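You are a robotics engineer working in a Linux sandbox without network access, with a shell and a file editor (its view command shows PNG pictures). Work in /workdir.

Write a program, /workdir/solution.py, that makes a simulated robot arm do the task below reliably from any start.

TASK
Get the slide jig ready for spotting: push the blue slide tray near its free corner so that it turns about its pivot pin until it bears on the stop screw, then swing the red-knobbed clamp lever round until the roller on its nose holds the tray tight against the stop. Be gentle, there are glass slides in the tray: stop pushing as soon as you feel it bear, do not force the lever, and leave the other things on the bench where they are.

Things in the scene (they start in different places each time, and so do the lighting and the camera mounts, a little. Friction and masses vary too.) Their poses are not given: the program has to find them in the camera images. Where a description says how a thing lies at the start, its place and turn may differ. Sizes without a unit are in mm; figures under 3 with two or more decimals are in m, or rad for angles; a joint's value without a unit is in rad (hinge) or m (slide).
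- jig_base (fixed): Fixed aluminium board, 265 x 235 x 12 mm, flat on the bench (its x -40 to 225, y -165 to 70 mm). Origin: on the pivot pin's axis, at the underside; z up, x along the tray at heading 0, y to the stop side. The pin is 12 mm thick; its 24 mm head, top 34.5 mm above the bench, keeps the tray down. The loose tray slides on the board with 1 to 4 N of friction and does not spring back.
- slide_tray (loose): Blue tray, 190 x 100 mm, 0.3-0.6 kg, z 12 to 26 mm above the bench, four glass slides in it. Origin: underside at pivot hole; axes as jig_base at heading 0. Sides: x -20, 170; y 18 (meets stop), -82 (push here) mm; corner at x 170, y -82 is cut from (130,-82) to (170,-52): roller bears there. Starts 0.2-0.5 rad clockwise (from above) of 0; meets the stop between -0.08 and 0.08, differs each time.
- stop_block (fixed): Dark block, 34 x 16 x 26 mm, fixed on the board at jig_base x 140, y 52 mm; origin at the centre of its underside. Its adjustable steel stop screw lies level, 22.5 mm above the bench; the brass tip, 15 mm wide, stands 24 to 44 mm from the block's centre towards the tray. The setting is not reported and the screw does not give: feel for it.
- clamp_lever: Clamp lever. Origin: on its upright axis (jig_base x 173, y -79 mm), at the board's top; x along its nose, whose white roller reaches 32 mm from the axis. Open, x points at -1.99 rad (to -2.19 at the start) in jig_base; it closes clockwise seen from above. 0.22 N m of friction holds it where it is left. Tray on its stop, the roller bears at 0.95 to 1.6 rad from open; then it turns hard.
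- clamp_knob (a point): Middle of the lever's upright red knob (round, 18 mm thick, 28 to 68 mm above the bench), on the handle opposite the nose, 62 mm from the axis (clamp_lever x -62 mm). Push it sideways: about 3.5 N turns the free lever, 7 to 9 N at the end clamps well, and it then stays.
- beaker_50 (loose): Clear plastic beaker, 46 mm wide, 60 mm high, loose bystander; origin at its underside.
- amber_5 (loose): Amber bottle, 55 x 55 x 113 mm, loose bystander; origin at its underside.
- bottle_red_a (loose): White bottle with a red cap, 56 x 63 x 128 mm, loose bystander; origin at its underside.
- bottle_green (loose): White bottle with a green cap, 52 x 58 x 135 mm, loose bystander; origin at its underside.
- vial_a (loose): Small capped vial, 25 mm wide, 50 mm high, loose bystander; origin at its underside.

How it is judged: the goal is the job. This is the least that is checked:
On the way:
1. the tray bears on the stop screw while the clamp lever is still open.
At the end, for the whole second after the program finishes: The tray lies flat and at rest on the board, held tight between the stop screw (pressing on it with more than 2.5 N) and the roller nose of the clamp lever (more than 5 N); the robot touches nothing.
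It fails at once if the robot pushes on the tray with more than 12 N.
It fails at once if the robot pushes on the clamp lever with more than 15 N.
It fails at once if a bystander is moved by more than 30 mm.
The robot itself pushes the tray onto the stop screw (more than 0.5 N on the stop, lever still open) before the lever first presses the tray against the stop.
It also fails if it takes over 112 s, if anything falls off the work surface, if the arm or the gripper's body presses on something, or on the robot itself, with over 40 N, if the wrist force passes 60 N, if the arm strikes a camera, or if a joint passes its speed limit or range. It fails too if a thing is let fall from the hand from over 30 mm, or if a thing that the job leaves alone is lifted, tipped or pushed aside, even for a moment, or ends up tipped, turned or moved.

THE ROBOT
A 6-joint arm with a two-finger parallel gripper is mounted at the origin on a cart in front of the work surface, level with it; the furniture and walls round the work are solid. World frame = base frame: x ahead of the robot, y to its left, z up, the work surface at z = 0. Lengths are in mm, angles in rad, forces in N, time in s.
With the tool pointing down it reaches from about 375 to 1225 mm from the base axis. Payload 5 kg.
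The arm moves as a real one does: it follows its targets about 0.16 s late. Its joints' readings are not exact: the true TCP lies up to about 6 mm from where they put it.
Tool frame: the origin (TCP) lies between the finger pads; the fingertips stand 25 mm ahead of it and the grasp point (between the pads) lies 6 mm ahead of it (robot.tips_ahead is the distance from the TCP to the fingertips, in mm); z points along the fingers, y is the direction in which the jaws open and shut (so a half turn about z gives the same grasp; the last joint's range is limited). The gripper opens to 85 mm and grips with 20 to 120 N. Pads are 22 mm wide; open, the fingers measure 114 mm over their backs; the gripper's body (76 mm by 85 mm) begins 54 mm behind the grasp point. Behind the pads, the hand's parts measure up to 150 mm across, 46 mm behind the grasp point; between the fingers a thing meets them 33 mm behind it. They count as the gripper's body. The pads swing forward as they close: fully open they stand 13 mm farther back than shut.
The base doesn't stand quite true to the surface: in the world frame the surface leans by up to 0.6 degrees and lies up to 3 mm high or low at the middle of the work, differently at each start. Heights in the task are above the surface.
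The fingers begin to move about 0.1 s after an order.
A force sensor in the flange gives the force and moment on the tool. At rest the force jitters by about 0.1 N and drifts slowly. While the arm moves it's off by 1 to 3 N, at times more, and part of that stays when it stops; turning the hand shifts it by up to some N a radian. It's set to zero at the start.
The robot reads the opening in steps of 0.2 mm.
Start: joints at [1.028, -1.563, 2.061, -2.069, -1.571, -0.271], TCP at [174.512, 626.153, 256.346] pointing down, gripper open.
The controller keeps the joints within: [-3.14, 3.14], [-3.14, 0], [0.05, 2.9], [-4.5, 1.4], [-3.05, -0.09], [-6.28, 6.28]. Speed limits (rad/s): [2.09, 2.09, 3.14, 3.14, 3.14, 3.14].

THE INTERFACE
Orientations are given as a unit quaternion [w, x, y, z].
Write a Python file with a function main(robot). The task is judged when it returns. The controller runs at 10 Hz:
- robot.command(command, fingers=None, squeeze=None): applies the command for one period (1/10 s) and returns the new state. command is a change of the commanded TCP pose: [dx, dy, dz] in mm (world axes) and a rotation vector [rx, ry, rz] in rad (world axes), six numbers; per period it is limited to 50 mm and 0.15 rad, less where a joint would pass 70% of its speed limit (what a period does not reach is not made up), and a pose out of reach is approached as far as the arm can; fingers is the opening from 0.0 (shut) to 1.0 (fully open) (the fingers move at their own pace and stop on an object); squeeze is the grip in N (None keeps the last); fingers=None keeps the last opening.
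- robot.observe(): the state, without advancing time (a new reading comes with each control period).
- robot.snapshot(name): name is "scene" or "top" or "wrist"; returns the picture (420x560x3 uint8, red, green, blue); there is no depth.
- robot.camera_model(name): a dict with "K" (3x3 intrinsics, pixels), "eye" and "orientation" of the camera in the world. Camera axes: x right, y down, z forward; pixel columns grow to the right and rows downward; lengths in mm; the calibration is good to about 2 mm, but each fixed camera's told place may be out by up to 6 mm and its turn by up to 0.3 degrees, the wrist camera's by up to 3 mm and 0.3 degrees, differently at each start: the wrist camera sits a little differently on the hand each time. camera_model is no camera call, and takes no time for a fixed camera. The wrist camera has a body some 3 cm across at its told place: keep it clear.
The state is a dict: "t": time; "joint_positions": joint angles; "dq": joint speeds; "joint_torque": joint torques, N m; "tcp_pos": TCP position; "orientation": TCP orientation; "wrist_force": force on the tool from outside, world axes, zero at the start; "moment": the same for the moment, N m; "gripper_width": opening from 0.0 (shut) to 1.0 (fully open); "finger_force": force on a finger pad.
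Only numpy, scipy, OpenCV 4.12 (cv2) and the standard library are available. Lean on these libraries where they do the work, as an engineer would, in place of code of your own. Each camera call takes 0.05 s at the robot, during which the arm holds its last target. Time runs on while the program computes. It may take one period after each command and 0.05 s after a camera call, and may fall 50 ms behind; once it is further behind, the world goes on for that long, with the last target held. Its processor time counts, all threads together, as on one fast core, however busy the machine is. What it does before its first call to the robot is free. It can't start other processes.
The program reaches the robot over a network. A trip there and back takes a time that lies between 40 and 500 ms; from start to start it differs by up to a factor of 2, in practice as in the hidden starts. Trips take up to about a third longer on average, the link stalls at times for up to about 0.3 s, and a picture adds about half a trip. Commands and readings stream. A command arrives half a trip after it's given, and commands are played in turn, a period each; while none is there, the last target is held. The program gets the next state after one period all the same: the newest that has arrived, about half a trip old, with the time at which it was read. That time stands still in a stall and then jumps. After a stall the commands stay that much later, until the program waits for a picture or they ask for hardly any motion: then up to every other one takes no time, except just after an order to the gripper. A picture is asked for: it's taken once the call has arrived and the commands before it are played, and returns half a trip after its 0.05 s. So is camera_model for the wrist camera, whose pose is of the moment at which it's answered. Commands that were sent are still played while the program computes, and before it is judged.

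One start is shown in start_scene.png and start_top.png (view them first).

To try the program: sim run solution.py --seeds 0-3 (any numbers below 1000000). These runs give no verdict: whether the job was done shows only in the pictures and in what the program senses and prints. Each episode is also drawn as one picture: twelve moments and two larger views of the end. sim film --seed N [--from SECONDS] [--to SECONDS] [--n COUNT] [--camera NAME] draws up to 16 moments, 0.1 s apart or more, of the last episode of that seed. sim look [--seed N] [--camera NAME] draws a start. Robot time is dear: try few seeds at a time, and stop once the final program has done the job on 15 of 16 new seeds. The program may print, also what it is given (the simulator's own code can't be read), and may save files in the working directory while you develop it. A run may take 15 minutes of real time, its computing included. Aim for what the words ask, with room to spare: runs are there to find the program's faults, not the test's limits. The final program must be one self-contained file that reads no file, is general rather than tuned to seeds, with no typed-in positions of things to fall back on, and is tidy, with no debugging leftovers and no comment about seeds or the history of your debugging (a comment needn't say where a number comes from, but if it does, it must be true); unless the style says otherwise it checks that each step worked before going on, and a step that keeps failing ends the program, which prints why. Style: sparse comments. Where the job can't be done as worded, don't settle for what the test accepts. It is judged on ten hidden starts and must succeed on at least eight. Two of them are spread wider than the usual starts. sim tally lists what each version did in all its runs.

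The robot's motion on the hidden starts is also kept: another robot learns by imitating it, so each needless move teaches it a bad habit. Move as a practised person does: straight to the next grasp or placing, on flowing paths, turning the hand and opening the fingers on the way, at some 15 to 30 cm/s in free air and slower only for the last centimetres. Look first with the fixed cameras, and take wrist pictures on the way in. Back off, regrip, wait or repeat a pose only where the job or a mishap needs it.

View /workdir/start_scene.png

View /workdir/start_top.png

```bash
cd /workdir; ls -la; sim --help; sim run --help; sim look --help; sim film --help; nproc; python3 -c "import cv2,scipy,numpy;print(cv2.__version__,scipy.__version__,numpy.__version__)"; python3 -c "import matplotlib"
```

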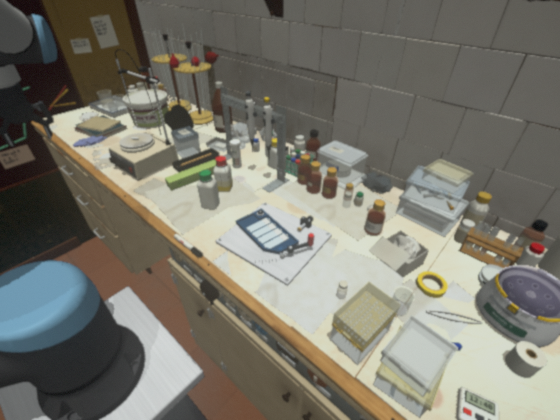

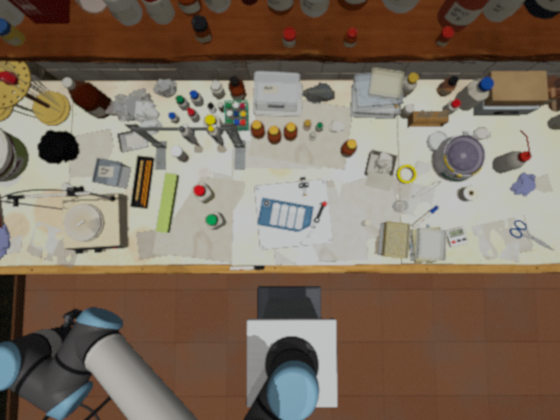

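```text
total 648
drwxr-xr-x  3 agent agent   4096 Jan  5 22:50 .
drwxr-xr-x 23 root  root    4096 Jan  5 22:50 ..
drwxr-xr-x  2 agent agent   4096 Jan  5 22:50 pics
-rw-r--r--  1 agent agent 336180 Jan  1  1970 start_scene.png
-rw-r--r--  1 agent agent 310906 Jan  1  1970 start_top.png
usage: sim [-h] {run,look,film,tally} ...

positional arguments:
  {run,look,film,tally}

options:
  -h, --help            show this help message and exit
usage: sim run [-h] [--seeds SEEDS] [--film] program

positional arguments:
  program

options:
  -h, --help     show this help message and exit
  --seeds SEEDS
  --film
usage: sim look [-h] [--seed SEED] [--camera CAMERA]

options:
  -h, --help       show this help message and exit
  --seed SEED
  --camera CAMERA
usage: sim film [-h] [--seed SEED] [--from START] [--to STOP] [--n N]
                [--camera CAMERA]

options:
  -h, --help       show this help message and exit
  --seed SEED
  --from START
  --to STOP
  --n N
  --camera CAMERA
4
4.12.0 1.16.1 2.3.5
Traceback (most recent call last):
  File "<string>", line 1, in <module>
    import matplotlib
ModuleNotFoundError: No module named 'matplotlib'
```

```bash
cd /workdir; for s in 0 1 2 3 4 5; do sim look --seed $s --camera top; done; sim look --seed 0 --camera wrist; sim look --seed 0 --camera scene; ls pics; python3 -c "
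import cv2,glob
for f in glob.glob('pics/*'): print(f,cv2.imread(f).shape)"
```

```text
picture: /workdir/pics/look_1.png
picture: /workdir/pics/look_2.png
picture: /workdir/pics/look_3.png
picture: /workdir/pics/look_4.png
picture: /workdir/pics/look_5.png
picture: /workdir/pics/look_6.png
picture: /workdir/pics/look_7.png
picture: /workdir/pics/look_8.png
look_1.png
look_2.png
look_3.png
look_4.png
look_5.png
look_6.png
look_7.png
look_8.png
pics/look_5.png (420, 560, 3)
pics/look_8.png (420, 560, 3)
pics/look_4.png (420, 560, 3)
pics/look_3.png (420, 560, 3)
pics/look_6.png (420, 560, 3)
pics/look_7.png (420, 560, 3)
pics/look_1.png (420, 560, 3)
pics/look_2.png (420, 560, 3)
```

```bash
cd /workdir; for s in 6 7 8 9 10 11; do sim look --seed $s --camera top; done; python3 -c "
import cv2,numpy as np
ims=[cv2.resize(cv2.imread(f'pics/look_{i}.png')[120:290,180:400],None,fx=3,fy=3,interpolation=cv2.INTER_CUBIC) for i in [1,2,3,4,5,6,9,10,11,12,13,14]]
cv2.imwrite('m.png',np.vstack([np.hstack(ims[i:i+3]) for i in range(0,12,3)]))"
```

View /workdir/m.png

View /workdir/pics/look_7.png

```text
picture: /workdir/pics/look_9.png
picture: /workdir/pics/look_10.png
picture: /workdir/pics/look_11.png
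picture: /workdir/pics/look_12.png
picture: /workdir/pics/look_13.png
picture: /workdir/pics/look_14.png
```

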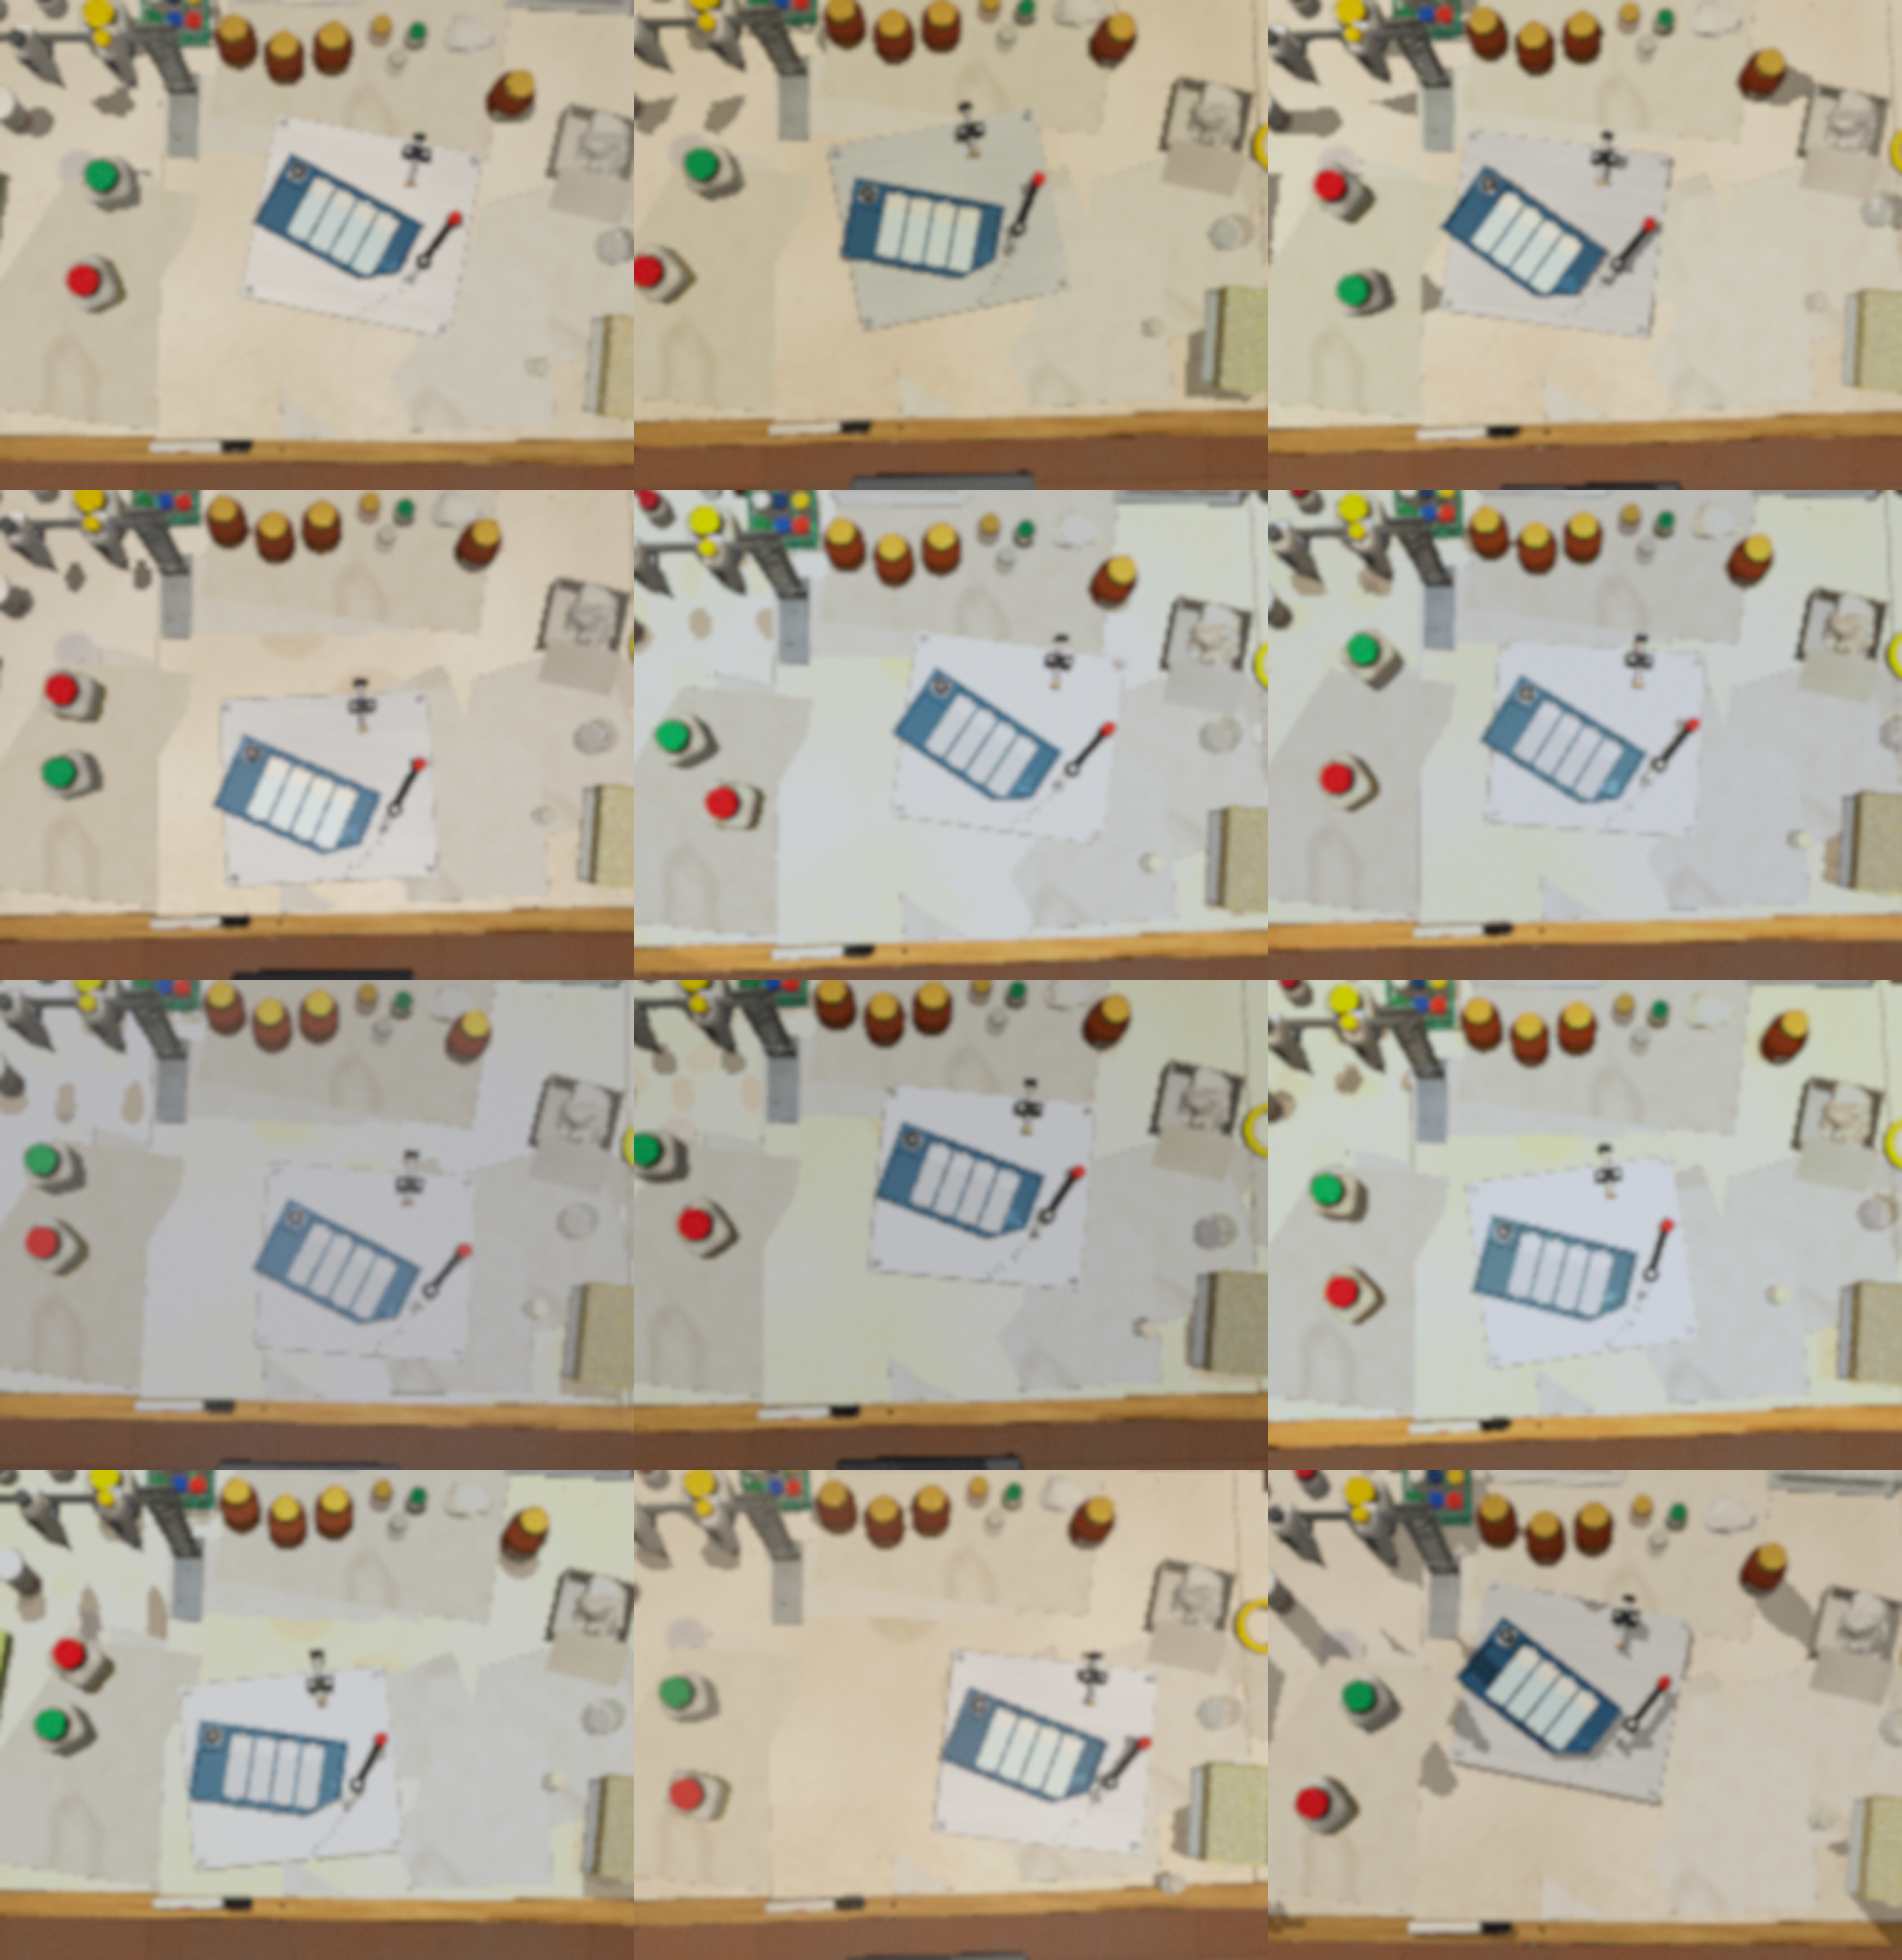

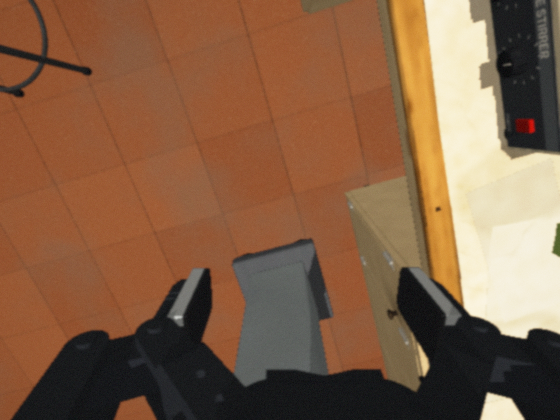

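```bash
cd /workdir; mkdir -p d; cat > p0.py <<'E'
import numpy as np, pickle
def main(robot):
    np.set_printoptions(precision=3,suppress=True)
    s=robot.observe(); print(s); print(robot.tips_ahead, [a for a in dir(robot) if a[0]!='_'])
    out={}
    for n in ['top','scene','wrist']:
        m=robot.camera_model(n); print(n,m, robot.observe()['t'])
        out[n]=(m,robot.snapshot(n)); print(robot.observe()['t'])
    out['s']=s
    pickle.dump(out,open('d/p0.pkl','wb'))
E
sim run p0.py --seeds 0
```

```text
seed 0: ran (2.23 s)
  peaks (forces smoothed over 0.04 s; joint_speed as a share of its limit): {'wrist_N': 0.03, 'joint_speed': 0.0}
  printed:
    {'t': 0.0, 'joint_positions': array([ 1.028, -1.563,  2.061, -2.069, -1.571, -0.271]), 'dq': array([ 0.   , -0.   , -0.001, -0.   , -0.001, -0.   ]), 'joint_torque': array([  0.042, -42.649, -41.241,  -4.123,  -0.003,   0.012]), 'tcp_pos': array([174.513, 626.135, 256.332]), 'orientation': array([-0.   ,  0.796,  0.605,  0.   ]), 'wrist_force': array([0., 0., 0.]), 'moment': array([-0., -0.,  0.]), 'finger_force': 0.0, 'gripper_width': 0.9990632318501171}
    25.0 ['MotionError', 'camera_model', 'command', 'observe', 'snapshot', 'tips_ahead']
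    top {'K': array([[378.722,   0.   , 284.592],
           [  0.   , 378.722, 203.47 ],
           [  0.   ,   0.   ,   1.   ]]), 'eye': array([ 455.017,   30.803, 1371.273]), 'orientation': array([-0.037,  0.707, -0.705,  0.034])} 0.0
    0.2
    scene {'K': array([[307.311,   0.   , 278.292],
           [  0.   , 307.311, 209.791],
           [  0.   ,   0.   ,   1.   ]]), 'eye': array([  45.13 , -490.174,  629.076]), 'orientation': array([-0.404,  0.821, -0.369,  0.163])} 0.2
    0.4583
    wrist {'K': array([[318.139,   0.   , 278.965],
           [  0.   , 318.139, 206.528],
           [  0.   ,   0.   ,   1.   ]]), 'eye': array([184.161, 702.309, 373.82 ]), 'orientation': array([ 0.149,  0.979, -0.134, -0.021])} 0.6083
    0.8667
1 run
```

```bash
cd /workdir; cat > t.py <<'E'
import numpy as np,pickle,cv2
from scipy.spatial.transform import Rotation as R
d=pickle.load(open('d/p0.pkl','rb'))
m,im=d['top']
def bp(m,uv,z):
    r=R.from_quat(m['orientation'],scalar_first=True).apply(np.linalg.solve(m['K'],[*uv,1])); return m['eye']+r*(z-m['eye'][2])/r[2]
k=1980/1902/3
for n,u,v,z in [('pin',297,172,34),('hub',424,262,30),('knob',455,218,68),('blk',416,153,38)]:
    print(n,bp(m,(180+u*k-.4,120+v*k-.4),z))
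s=d['s'];m=d['wrist'][0];Rt=R.from_quat(s['orientation'],scalar_first=True)
print(Rt.inv().apply(m['eye']-s['tcp_pos']),(Rt.inv()*R.from_quat(m['orientation'],scalar_first=True)).as_matrix())
E
python3 t.py
```

```text
pin [677.43110053  43.32168703  34.        ]
hub [ 566.20433582 -113.51702752   30.        ]
knob [ 616.21400063 -147.1370054    68.        ]
blk [ 700.85510076 -103.91733147   38.        ]
[  75.97667805  -11.15117179 -117.48275234] [[-8.42996242e-04 -9.54871225e-01 -2.97018912e-01]
 [ 9.99999566e-01 -6.86993908e-04 -6.29606918e-04]
 [ 3.97143346e-04 -2.97019313e-01  9.54871389e-01]]
```

```bash
cd /workdir; cat > p1.py <<'E'
import numpy as np, pickle
from scipy.spatial.transform import Rotation as R
def rot(a): return np.array([[np.cos(a),-np.sin(a)],[np.sin(a),np.cos(a)]])
def main(robot):
    np.set_printoptions(precision=2,suppress=True)
    s=robot.observe(); x=R.from_quat(s['orientation'],scalar_first=True).apply([1,0,0])
    cur=np.r_[s['tcp_pos'],np.arctan2(x[1],x[0])]; log=[]; pics=[]; tag=['']
    def step(p):
        nonlocal cur
        d=p-cur; cur=np.array(p,float)
        s=robot.command([*d[:3],0,0,d[3]],fingers=0.0); log.append((tag[0],cur.copy(),s)); return s
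    def move(p,T):
        a=cur.copy(); n=int(T*10)
        for i in range(1,n+1):
            u=i/n; step(a+(np.array(p)-a)*(3*u*u-2*u**3))
    def hold(n):
        return [step(cur) for _ in range(n)]
    def pic():
        hold(5); pics.append((robot.camera_model('wrist'),robot.snapshot('wrist'),robot.observe()))
    def creep(d,v,n,lim):
        f0=np.mean([s['wrist_force'] for s in hold(8)[-3:]],0)
        for i in range(n):
            s=step(cur+np.r_[d,0]*v/10)
            if np.linalg.norm(s['wrist_force']-f0)>lim: break
        hold(8)
    pin=np.array([677.4,43.3]); h=-1.76; a=-2.06
    try:
        v=pin+rot(h)@[100,-100]
        move([*v,170,h+np.pi],3.5); pic()
        move([*v,170,h+np.pi/2],1.6); pic()
        p=pin+rot(a)@[112,-82-24]
        move([*p,50,a+np.pi/2],1.5); pic()
        tag[0]='down'; creep([0,0,-1],3,80,3)
        tag[0]='up'; move(cur+[0,0,7,0],.6); pic()
        tag[0]='push'; n=rot(a+.15)@[0,1]
        creep([*n,0],8,42,6);pic()
        tag[0]='push2'
        creep([*n,0],1.5,170,4.5);pic()
        tag[0]='back'; creep([*-n,0],1,25,50)
    finally:
        pickle.dump((log,pics),open('d/p1.pkl','wb'))
E
sim run p1.py --seeds 0; cat > show.py <<'E'
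import pickle,numpy as np,cv2,sys
np.set_printoptions(precision=2,suppress=True,linewidth=200)
log,pics=pickle.load(open(sys.argv[1],'rb'))
for t,c,s in log: print(t,'%.2f'%s['t'],c,s['tcp_pos']-c[:3],s['wrist_force'],'%.3f'%s['gripper_width'])
ims=[p[1][...,::-1] for p in pics]
while len(ims)%2: ims.append(ims[0]*0)
cv2.imwrite('m.png',cv2.resize(np.vstack([np.hstack(ims[i:i+2]) for i in range(0,len(ims),2)]),None,fx=1.5,fy=1.5,interpolation=cv2.INTER_CUBIC))
E
python3 show.py d/p1.pkl > o.txt; awk 'NR%2==0' o.txt
```

View /workdir/m.png

```text
seed 0: stopped at 13.42 s: the force at the wrist passed 60 N (13.42 s)
  peaks (forces smoothed over 0.04 s; joint_speed as a share of its limit): {'wrist_N': 60.19, 'joint_speed': 0.46}
seed 0 drawn, picture: /workdir/pics/film_2_0.png
1 run
 0.13 [178.15 619.89 255.52   1.3 ] [-3.57  6.22  0.83] [-0.18 -0.09  0.16] 0.999
 0.33 [188.48 602.16 253.21   1.3 ] [-12.06  20.76   2.72] [-0.98  0.64  0.16] 0.763
 0.53 [204.64 574.42 249.59   1.31] [-21.12  36.41   4.74] [-0.66  0.84 -1.37] 0.424
 0.73 [225.78 538.15 244.86   1.31] [-28.14  48.76   6.42] [-1.46  0.11 -0.31] 0.040
 0.93 [251.01 494.84 239.22   1.32] [-34.27  59.69   7.94] [-0.86  0.17 -1.72] 0.000
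 1.13 [279.49 445.97 232.85   1.32] [-39.12  68.46   9.14] [ 0.17  1.58 -0.49] 0.000
 1.32 [310.34 393.03 225.94   1.33] [-43.96  77.13  10.28] [-1.84  0.67 -0.39] 0.000
 1.53 [342.7  337.48 218.7    1.34] [-45.2   79.6   10.57] [-1.79  1.55 -0.82] 0.000
 1.73 [375.71 280.83 211.32   1.34] [-46.45  82.    10.81] [ 0.84  1.56 -0.14] 0.000
 1.93 [408.51 224.54 203.98   1.35] [-46.53  82.32  10.78] [1.07 0.6  0.74] 0.000
 2.13 [440.22 170.11 196.88   1.36] [-45.42  80.47  10.47] [-1.17  0.66  0.85] 0.000
 2.33 [469.99 119.02 190.22   1.36] [-43.1   76.41   9.94] [0.06 2.42 0.08] 0.000
 2.53 [496.96  72.74 184.19   1.37] [-39.6   70.13   9.14] [-3.85 -0.18  0.39] 0.000
 2.73 [520.25  32.77 178.98   1.37] [-34.83  61.55   8.11] [ 0.55  1.22 -2.08] 0.000
 2.93 [539.     0.58 174.78   1.38] [-28.82  50.8    6.73] [-0.11  1.    0.18] 0.000
 3.13 [552.36 -22.35 171.79   1.38] [-21.55  37.87   5.05] [-0.79 -0.05 -0.22] 0.000
 3.33 [559.45 -34.52 170.21   1.38] [-13.    22.78   3.05] [-0.09 -0.52 -0.73] 0.000
 3.53 [560.38 -36.11 170.     1.38] [-4.12  7.24  1.03] [ 0.14  0.32 -1.24] 0.000
 3.73 [560.38 -36.11 170.     1.38] [-0.56  0.97  0.12] [-0.6   0.35 -0.49] 0.000
 3.93 [560.38 -36.11 170.     1.38] [-0.05  0.1   0.03] [-1.    0.36 -0.57] 0.000
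 4.54 [560.38 -36.11 170.     1.31] [0.01 0.02 0.02] [-0.97  0.58 -0.09] 0.000
 4.74 [560.38 -36.11 170.     1.14] [0.   0.02 0.01] [-0.55 -0.12  0.02] 0.000
 4.94 [560.38 -36.11 170.     0.88] [0.02 0.03 0.03] [0.81 0.46 0.49] 0.000
 5.14 [560.38 -36.11 170.     0.6 ] [0.   0.04 0.02] [-0.33 -1.22 -2.49] 0.000
 5.34 [560.38 -36.11 170.     0.31] [0.   0.03 0.02] [ 2.78 -1.23  0.37] 0.000
 5.54 [560.38 -36.11 170.     0.06] [-0.    0.03  0.02] [ 3.85 -2.43  0.7 ] 0.000
 5.74 [560.38 -36.11 170.    -0.12] [-0.01  0.02  0.03] [ 5.07 -4.67  1.  ] 0.000
 5.94 [560.38 -36.11 170.    -0.19] [0.02 0.02 0.03] [ 5.7  -5.5   0.13] 0.000
 6.14 [560.38 -36.11 170.    -0.19] [0.01 0.03 0.03] [ 4.46 -6.07  0.04] 0.000
 6.34 [560.38 -36.11 170.    -0.19] [0.01 0.02 0.02] [ 4.92 -6.27 -0.3 ] 0.000
 6.95 [560.01 -35.72 168.47  -0.19] [ 0.36 -0.36  1.53] [ 4.75 -6.11  0.07] 0.000
 7.15 [557.34 -32.95 157.52  -0.22] [ 2.92 -2.96 11.84] [ 4.86 -6.12  0.75] 0.000
 7.34 [552.81 -28.24 138.89  -0.27] [ 5.96 -6.1  24.09] [ 5.87 -7.38  0.53] 0.000
 7.55 [547.25 -22.45 115.99  -0.32] [ 7.72 -7.92 31.19] [ 5.68 -6.53  0.19] 0.000
 7.75 [541.47 -16.44  92.24  -0.38] [ 8.46 -8.65 33.96] [ 3.89 -7.15  0.63] 0.000
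 7.95 [536.32 -11.08  71.05  -0.44] [ 7.93 -8.11 31.77] [ 4.02 -7.17  0.73] 0.000
 8.15 [532.62  -7.23  55.83  -0.47] [ 6.14 -6.26 24.65] [ 3.42 -8.74 -0.22] 0.000
 8.35 [531.2   -5.75  50.    -0.49] [ 3.18 -3.24 12.66] [ 3.65 -9.4   0.4 ] 0.000
 8.55 [531.2   -5.75  50.    -0.49] [ 0.55 -0.6   2.56] [ 4.38 -8.31 -0.56] 0.000
 8.75 [531.2   -5.75  50.    -0.49] [ 0.05 -0.06  0.26] [ 4.58 -8.33 -0.18] 0.000
down 9.35 [531.2   -5.75  50.    -0.49] [0.01 0.03 0.01] [ 4.48 -8.53  0.01] 0.000
down 9.55 [531.2   -5.75  50.    -0.49] [-0.    0.02  0.01] [ 4.35 -8.4   0.18] 0.000
down 9.74 [531.2   -5.75  50.    -0.49] [0.01 0.01 0.02] [ 3.92 -8.39  0.11] 0.000
down 9.95 [531.2   -5.75  50.    -0.49] [0.01 0.03 0.03] [ 4.42 -8.43  0.26] 0.000
down 10.15 [531.2   -5.75  49.7   -0.49] [-0.01  0.03  0.3 ] [ 4.38 -8.52  0.01] 0.000
down 10.34 [531.2   -5.75  49.1   -0.49] [0.02 0.01 0.84] [ 4.39 -8.59  0.06] 0.000
down 10.55 [531.2   -5.75  48.5   -0.49] [-0.02  0.04  0.88] [ 4.5  -8.18  0.21] 0.000
down 10.75 [531.2   -5.75  47.9   -0.49] [0.01 0.03 0.92] [ 4.09 -8.37  0.41] 0.000
down 10.95 [531.2   -5.75  47.3   -0.49] [-0.02  0.02  0.89] [ 4.49 -8.31  0.18] 0.000
down 11.14 [531.2   -5.75  46.7   -0.49] [-0.03  0.01  0.93] [ 3.84 -8.58  0.16] 0.000
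down 11.35 [531.2   -5.75  46.1   -0.49] [-0.01  0.03  0.9 ] [ 3.92 -8.4  -0.29] 0.000
down 11.54 [531.2   -5.75  45.5   -0.49] [0.   0.02 0.94] [ 4.21 -8.44 -0.37] 0.000
down 11.75 [531.2   -5.75  44.9   -0.49] [-0.01  0.04  0.9 ] [ 4.49 -8.74  0.11] 0.000
down 11.95 [531.2   -5.75  44.3   -0.49] [-0.    0.02  0.91] [ 5.03 -8.47 -0.36] 0.000
down 12.15 [531.2   -5.75  43.7   -0.49] [0.   0.03 0.93] [ 4.93 -8.45 -0.15] 0.000
down 12.35 [531.2   -5.75  43.1   -0.49] [ 0.   -0.    0.92] [ 4.51 -8.04 -0.04] 0.000
down 12.54 [531.2   -5.75  42.5   -0.49] [-0.01  0.02  0.94] [ 4.55 -8.15  0.04] 0.000
down 12.75 [531.2   -5.75  41.9   -0.49] [-0.01  0.03  0.9 ] [ 4.21 -8.22  0.37] 0.000
down 12.95 [531.2   -5.75  41.3   -0.49] [0.01 0.01 0.92] [ 4.46 -8.47  0.17] 0.000
down 13.14 [531.2   -5.75  40.7   -0.49] [0.03 0.   1.09] [-4.51 -5.93 19.63] 0.000
down 13.35 [531.2   -5.75  40.7   -0.49] [ 0.13 -0.01  0.94] [-20.63  -2.27  50.81] 0.000
```

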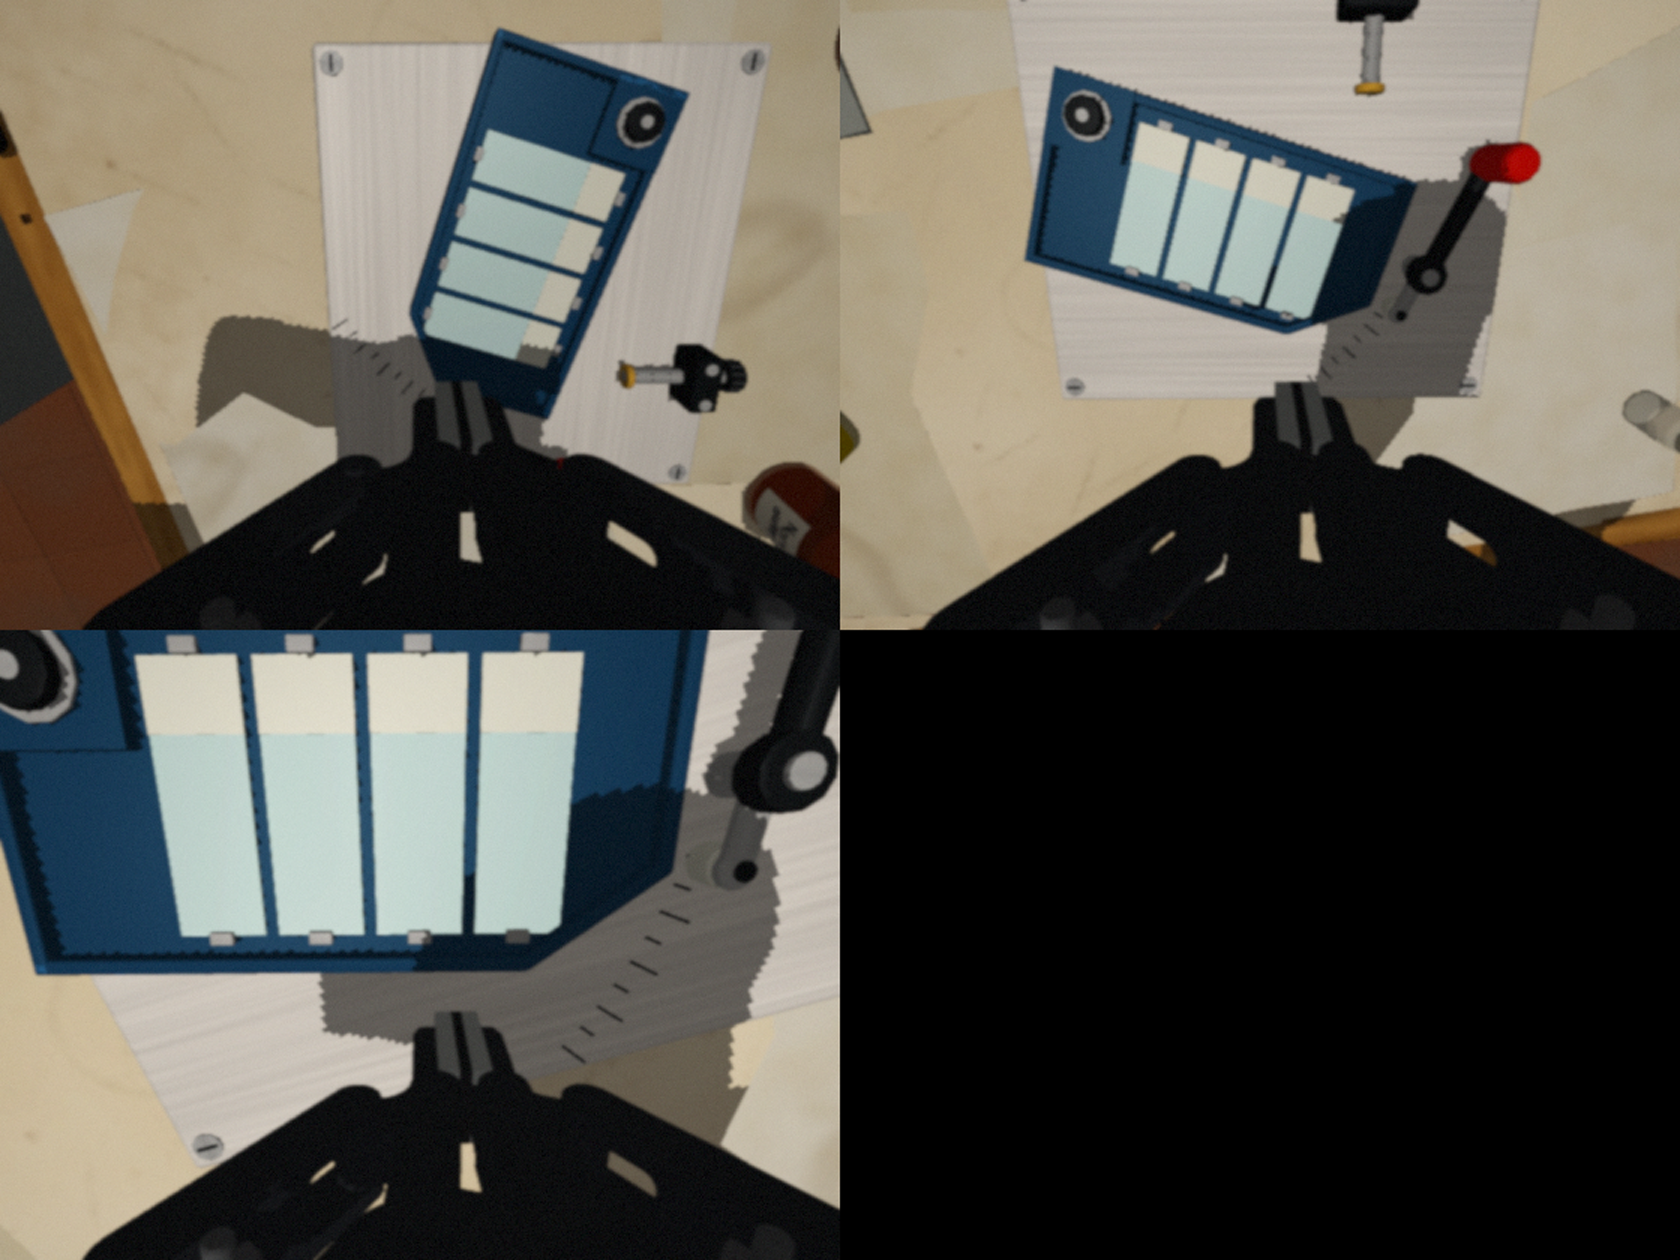

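```bash
cd /workdir; cat > t.py <<'E'
import numpy as np,pickle,cv2
from scipy.spatial.transform import Rotation as R
np.set_printoptions(precision=2,suppress=True)
log,pics=pickle.load(open('d/p1.pkl','rb'))
def ray(m,uv): 
    r=R.from_quat(m['orientation'],scalar_first=True).apply(np.linalg.solve(m['K'],[*uv,1])); return r/np.linalg.norm(r)
off=[(0,0),(840,0),(0,630)]
def tri(obs):
    A=0;b=0
    for i,u,v in obs:
        m=pics[i][0]; r=ray(m,((u-off[i][0]+.5)/1.5-.5,(v-off[i][1]+.5)/1.5-.5)); P=np.eye(3)-np.outer(r,r); A=A+P; b=b+P@m['eye']
    return np.linalg.solve(A,b)
for n,o in dict(pin=[(0,647,121),(1,1082,115),(2,6,667)],hub=[(1,1430,277),(2,806,769)],tip=[(0,626,375),(1,1369,89)],c1=[(0,498,29),(1,1026,259),(2,37,973)],c2=[(0,689,94),(1,1055,67)],c3=[(0,411,312),(1,1286,333),(2,530,970)],s1=[(0,331,63),(1,1075,386)]).items(): print(n,tri(o))
# rectified views in jig frame
def rect(i,z,o,h,x0,x1,y0,y1,s):
    m,im,_=pics[i]; X,Y=np.meshgrid(np.arange(x0,x1,s),np.arange(y1,y0,-s))
    P=np.stack([o[0]+X*np.cos(h)-Y*np.sin(h),o[1]+X*np.sin(h)+Y*np.cos(h),X*0+z],-1)
    c=(P-m['eye'])@R.from_quat(m['orientation'],scalar_first=True).as_matrix()@m['K'].T
    return cv2.remap(im,(c[...,:2]/c[...,2:]).astype('f4'),None,cv2.INTER_CUBIC)[...,::-1]
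cv2.imwrite('m.png',cv2.resize(pics[1][1][:290,90:490,::-1],None,fx=4,fy=4,interpolation=cv2.INTER_CUBIC))
for m,_,s in pics:
    Rt=R.from_quat(s['orientation'],scalar_first=True);print(Rt.inv().apply(m['eye']-s['tcp_pos']),(Rt.inv()*R.from_quat(m['orientation'],scalar_first=True)).as_rotvec()*1000)
E
python3 t.py
```

View /workdir/m.png

```text
pin [672.99  38.69  44.71]
hub [ 564.42 -115.66   46.41]
tip [660.03 -98.73  32.93]
c1 [611.45  91.96  35.84]
c2 [696.83  46.76  38.54]
c3 [544.19 -36.79  36.06]
s1 [529.65  95.3   23.16]
[  75.98  -11.17 -117.45] [-236.25 -237.15 1558.55]
[  75.95  -11.17 -117.46] [-236.36 -237.1  1558.29]
[  75.95  -11.14 -117.45] [-236.39 -237.2  1558.52]
```

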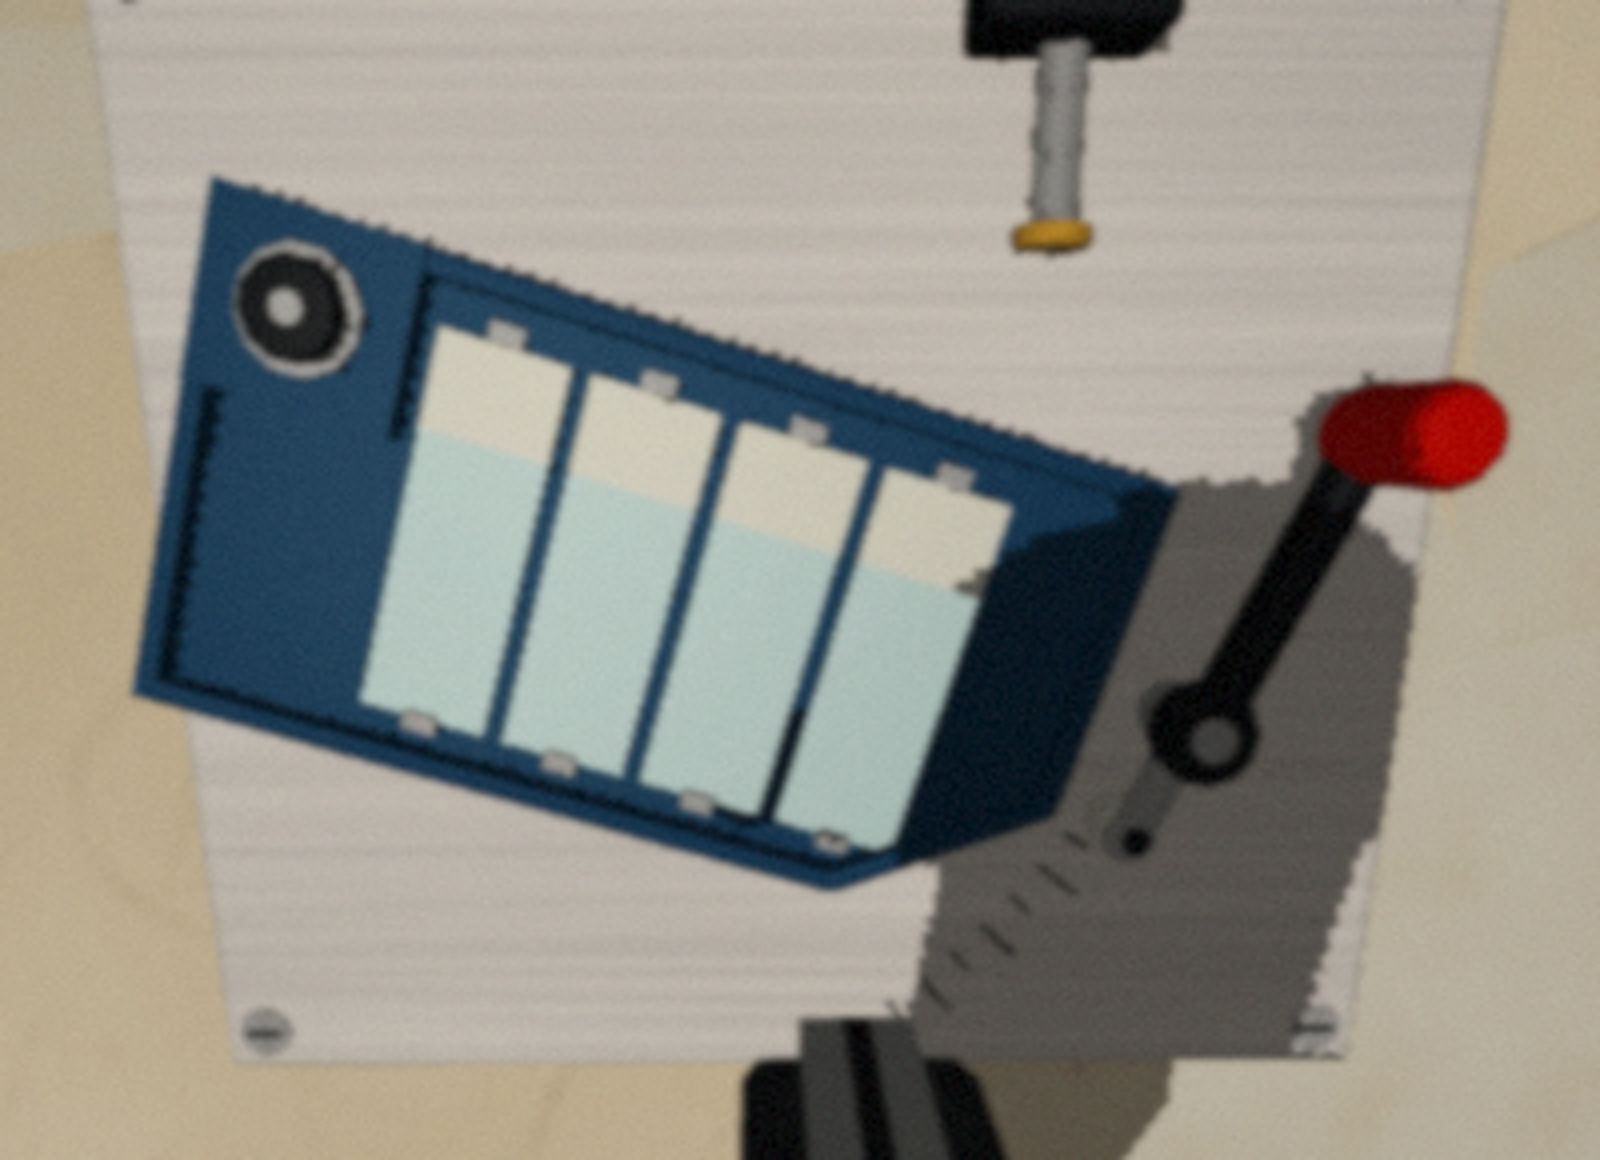

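```bash
cd /workdir; cat > vis.py <<'E'
import cv2
import numpy as np
from scipy.ndimage import map_coordinates
from scipy.optimize import least_squares
from scipy.spatial.transform import Rotation

TRAY = np.array([[-20, -82], [130, -82], [170, -52], [170, 18], [-20, 18]], float)
SLIDES = np.array([[27, -72], [135, -72], [135, 4], [27, 4]], float)
BOARD_Z, TRAY_Z = 12.0, 26.0
SCREW_X, SCREW_Z, SCREW_R = 140.0, 22.5, 7.5
LEVER_AXIS = np.array([173.0, -79.0])
HANDLE, KNOB_R, KNOB_Z = 62.0, 9.0, (28.0, 68.0)


class Failure(Exception):
    pass


def unit(angle):
    return np.stack([np.cos(angle), np.sin(angle)], -1)


def turn(points, angle):
    c, s = np.cos(angle), np.sin(angle)
    return np.asarray(points, float) @ np.array([[c, s], [-s, c]])


def at_height(xy, z):
    return np.insert(np.asarray(xy, float), 2, z, axis=-1)


class View:
    def __init__(self, model, image):
        self.image = image.astype(np.float32)
        self.eye = np.asarray(model["eye"], float)
        axes = Rotation.from_quat(model["orientation"], scalar_first=True).as_matrix()
        self.matrix = np.asarray(model["K"]) @ axes.T

    def project(self, points):
        p = (points - self.eye) @ self.matrix.T
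        return p[..., :2] / p[..., 2:]

    def on_plane(self, pixels, z):
        rays = at_height(pixels, 1.0) @ np.linalg.inv(self.matrix).T
        return self.eye[:2] + rays[..., :2] * (z - self.eye[2]) / rays[..., 2:]


def sample(plane, pixels):
    return map_coordinates(plane, [pixels[..., 1], pixels[..., 0]], order=1, cval=np.nan)


def match_tray(view, centre, reach, cell, headings):
    ticks = np.arange(-reach, reach, cell)
    grid = centre + np.stack(np.meshgrid(ticks, ticks), -1)
    flat = cv2.remap(view.image, view.project(at_height(grid, TRAY_Z)).astype(np.float32), None, cv2.INTER_LINEAR)
    red, green, blue = cv2.split(flat)
    blueness = np.clip((blue - red) / (blue + red + 10) / 0.2, 0, 1) * (green > red)
    half = int(125 / cell)
    middle = np.array([75.0, -32.0])
    best = (-1.0, None, None)
    for heading in headings:
        template = np.zeros((2 * half + 1,) * 2, np.uint8)
        for shape, value in ((TRAY, 255), (SLIDES, 30)):
            corners = (turn(shape - middle, heading) / cell + half) * 16
            cv2.fillPoly(template, [corners.round().astype(np.int32)], value, cv2.LINE_8, 4)
        scores = cv2.matchTemplate(blueness, template.astype(np.float32), cv2.TM_CCOEFF_NORMED)
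        _, score, _, (col, row) = cv2.minMaxLoc(scores)
        if score > best[0]:
            best = (score, grid[row + half, col + half] - turn(middle, heading), heading)
    return best


def silhouette(view, points):
    return cv2.convexHull(view.project(points).astype(np.float32), returnPoints=False)[:, 0]


def fit_outline(view, colour, solid, guess, windows):
    params = np.array(guess, float)
    for window in windows:
        ring = silhouette(view, solid(params))

        def sides(p):
            start = view.project(solid(p)[ring])
            along = np.roll(start, -1, 0) - start
            length = np.linalg.norm(along, axis=1)
            return start, along, length, turn(along, -np.pi / 2) / length[:, None]

        start, along, length, normal = sides(params)
        counts = np.maximum(1, (length / 1.5).astype(int))
        side = np.repeat(np.arange(len(ring)), counts)
        share = np.concatenate([0.04 + 0.92 * (np.arange(n) + 0.5) / n for n in counts])
        base = start[side] + share[:, None] * along[side]
        offsets = np.arange(-window - 1.5, window + 1.6, 0.25)
        profile = sample(colour, base[:, None] + offsets[:, None] * normal[side][:, None])
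        drop = profile[:, :-12] - profile[:, 12:]
        seen = np.isfinite(drop).all(1) & (np.nan_to_num(drop).max(1) > 5)
        edge = (base + offsets[6:-6][np.nan_to_num(drop).argmax(1), None] * normal[side])[seen]
        side = side[seen]

        def misfit(p):
            start, _, _, normal = sides(p)
            return ((edge - start[side]) * normal[side]).sum(1)

        result = least_squares(misfit, params, loss="cauchy", f_scale=window / 6, x_scale="jac")
        params = result.x
    return params, np.sum(np.abs(result.fun) < 1.5) / len(seen), edge, result.fun, side


def prism(outline, low, high):
    return np.vstack([at_height(outline, low), at_height(outline, high)])
E
cat > t.py <<'E'
from vis import *
import pickle,time
np.set_printoptions(precision=3,suppress=True,linewidth=200)
d=pickle.load(open('d/p0.pkl','rb'))
for i in [1,2,3,4,5,6,9,10,11,12,13,14]:
    t=time.process_time();print(i,match_tray(View(d['top'][0],cv2.imread(f'pics/look_{i}.png')[...,::-1]),np.array([700,0.]),500,4,np.arange(-np.pi,np.pi,.07)),time.process_time()-t)
log,pics=pickle.load(open('d/p1.pkl','rb'))
out=[]
for m,im,_ in pics:
    v=View(m,im)
    s=cv2.GaussianBlur(v.image,(0,0),.8)
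    col=s[...,2]-s[...,0]*.92
    p,q,e,r,side=fit_outline(v,col,lambda p:prism(p[:2]+turn(TRAY,p[3]),p[2]+12,p[2]+26),[677,43,0,-2.06],[12,5,3])
    print(p,q,r.std(),[np.array([x.mean() for x in np.array_split(r[side==k],4)]) for k in set(side) if (side==k).sum()>20])
    X,Y=np.meshgrid(np.arange(-40,230,.2),np.arange(100,-100,-.2))
    out.append(cv2.remap(im,v.project(at_height(p[:2]+turn(np.stack([X,Y],-1),p[3]),p[2]+22.5)).astype('f4'),None,cv2.INTER_CUBIC)[...,::-1])
cv2.imwrite('m.png',np.vstack(out[:2]))
E
python3 t.py
```

View /workdir/m.png

```text
1 (1.0, array([546.732, 162.779]), np.float64(-3.0015926535897934)) 0.0983606159999999
2 (1.0, array([503.295, 267.573]), np.float64(-2.231592653589795)) 0.079752402
3 (1.0, array([ 699., -244.]), np.float64(-3.141592653589793)) 0.07680189900000012
4 (1.0, array([ 763., -208.]), np.float64(-3.141592653589793)) 0.070782605
5 (0.8584370017051697, array([648.353,  28.463]), np.float64(-2.1615926535897954)) 0.07078801400000012
6 (0.8102501630783081, array([637.075,  93.134]), np.float64(-2.0915926535897955)) 0.0725662170000001
9 (0.8311579823493958, array([597.479,  45.566]), np.float64(-2.0215926535897957)) 0.070222813
10 (1.0, array([ 783., -328.]), np.float64(-3.141592653589793)) 0.071130205
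11 (0.8158561587333679, array([576.962, 117.205]), np.float64(-1.8115926535897962)) 0.07698239899999981
12 (1.0, array([ 791., -392.]), np.float64(-3.141592653589793)) 0.08202235200000008
13 (1.0, array([ 803., -284.]), np.float64(-3.141592653589793)) 0.07555196900000016
14 (1.0, array([ 531., -216.]), np.float64(-3.141592653589793)) 0.07515587699999982
[676.958  37.84    0.75   -2.056] 0.9043478260869565 0.7094270187571191 [array([ 0.153, -0.297, -0.132,  0.059]), array([ 1.925,  2.08 , -0.042, -2.002]), array([1.249, 1.35 , 1.424, 1.321]), array([-0.353, -0.186, -0.089,  0.049]), array([ 0.102, -0.051, -0.078,  0.247])]
[674.304  40.55    3.443  -2.055] 1.0 0.3414345408249335 [array([ 0.008, -0.219, -0.19 , -0.144]), array([0.176, 0.33 , 0.359, 0.381]), array([-0.074, -0.172, -0.219, -0.156]), array([-0.41 , -0.337, -0.138, -0.056]), array([-0.012,  0.051,  0.249,  0.684])]
[675.036  41.27    4.951  -2.053] 0.48250265111346763 0.3018343157809483 [array([-0.017, -0.102, -0.231,  0.13 ]), array([0.145, 0.122, 0.209, 0.174]), array([-0.264,  0.04 , -0.025,  0.036]), array([ 0.006,  0.066, -0.021,  0.081])]
```

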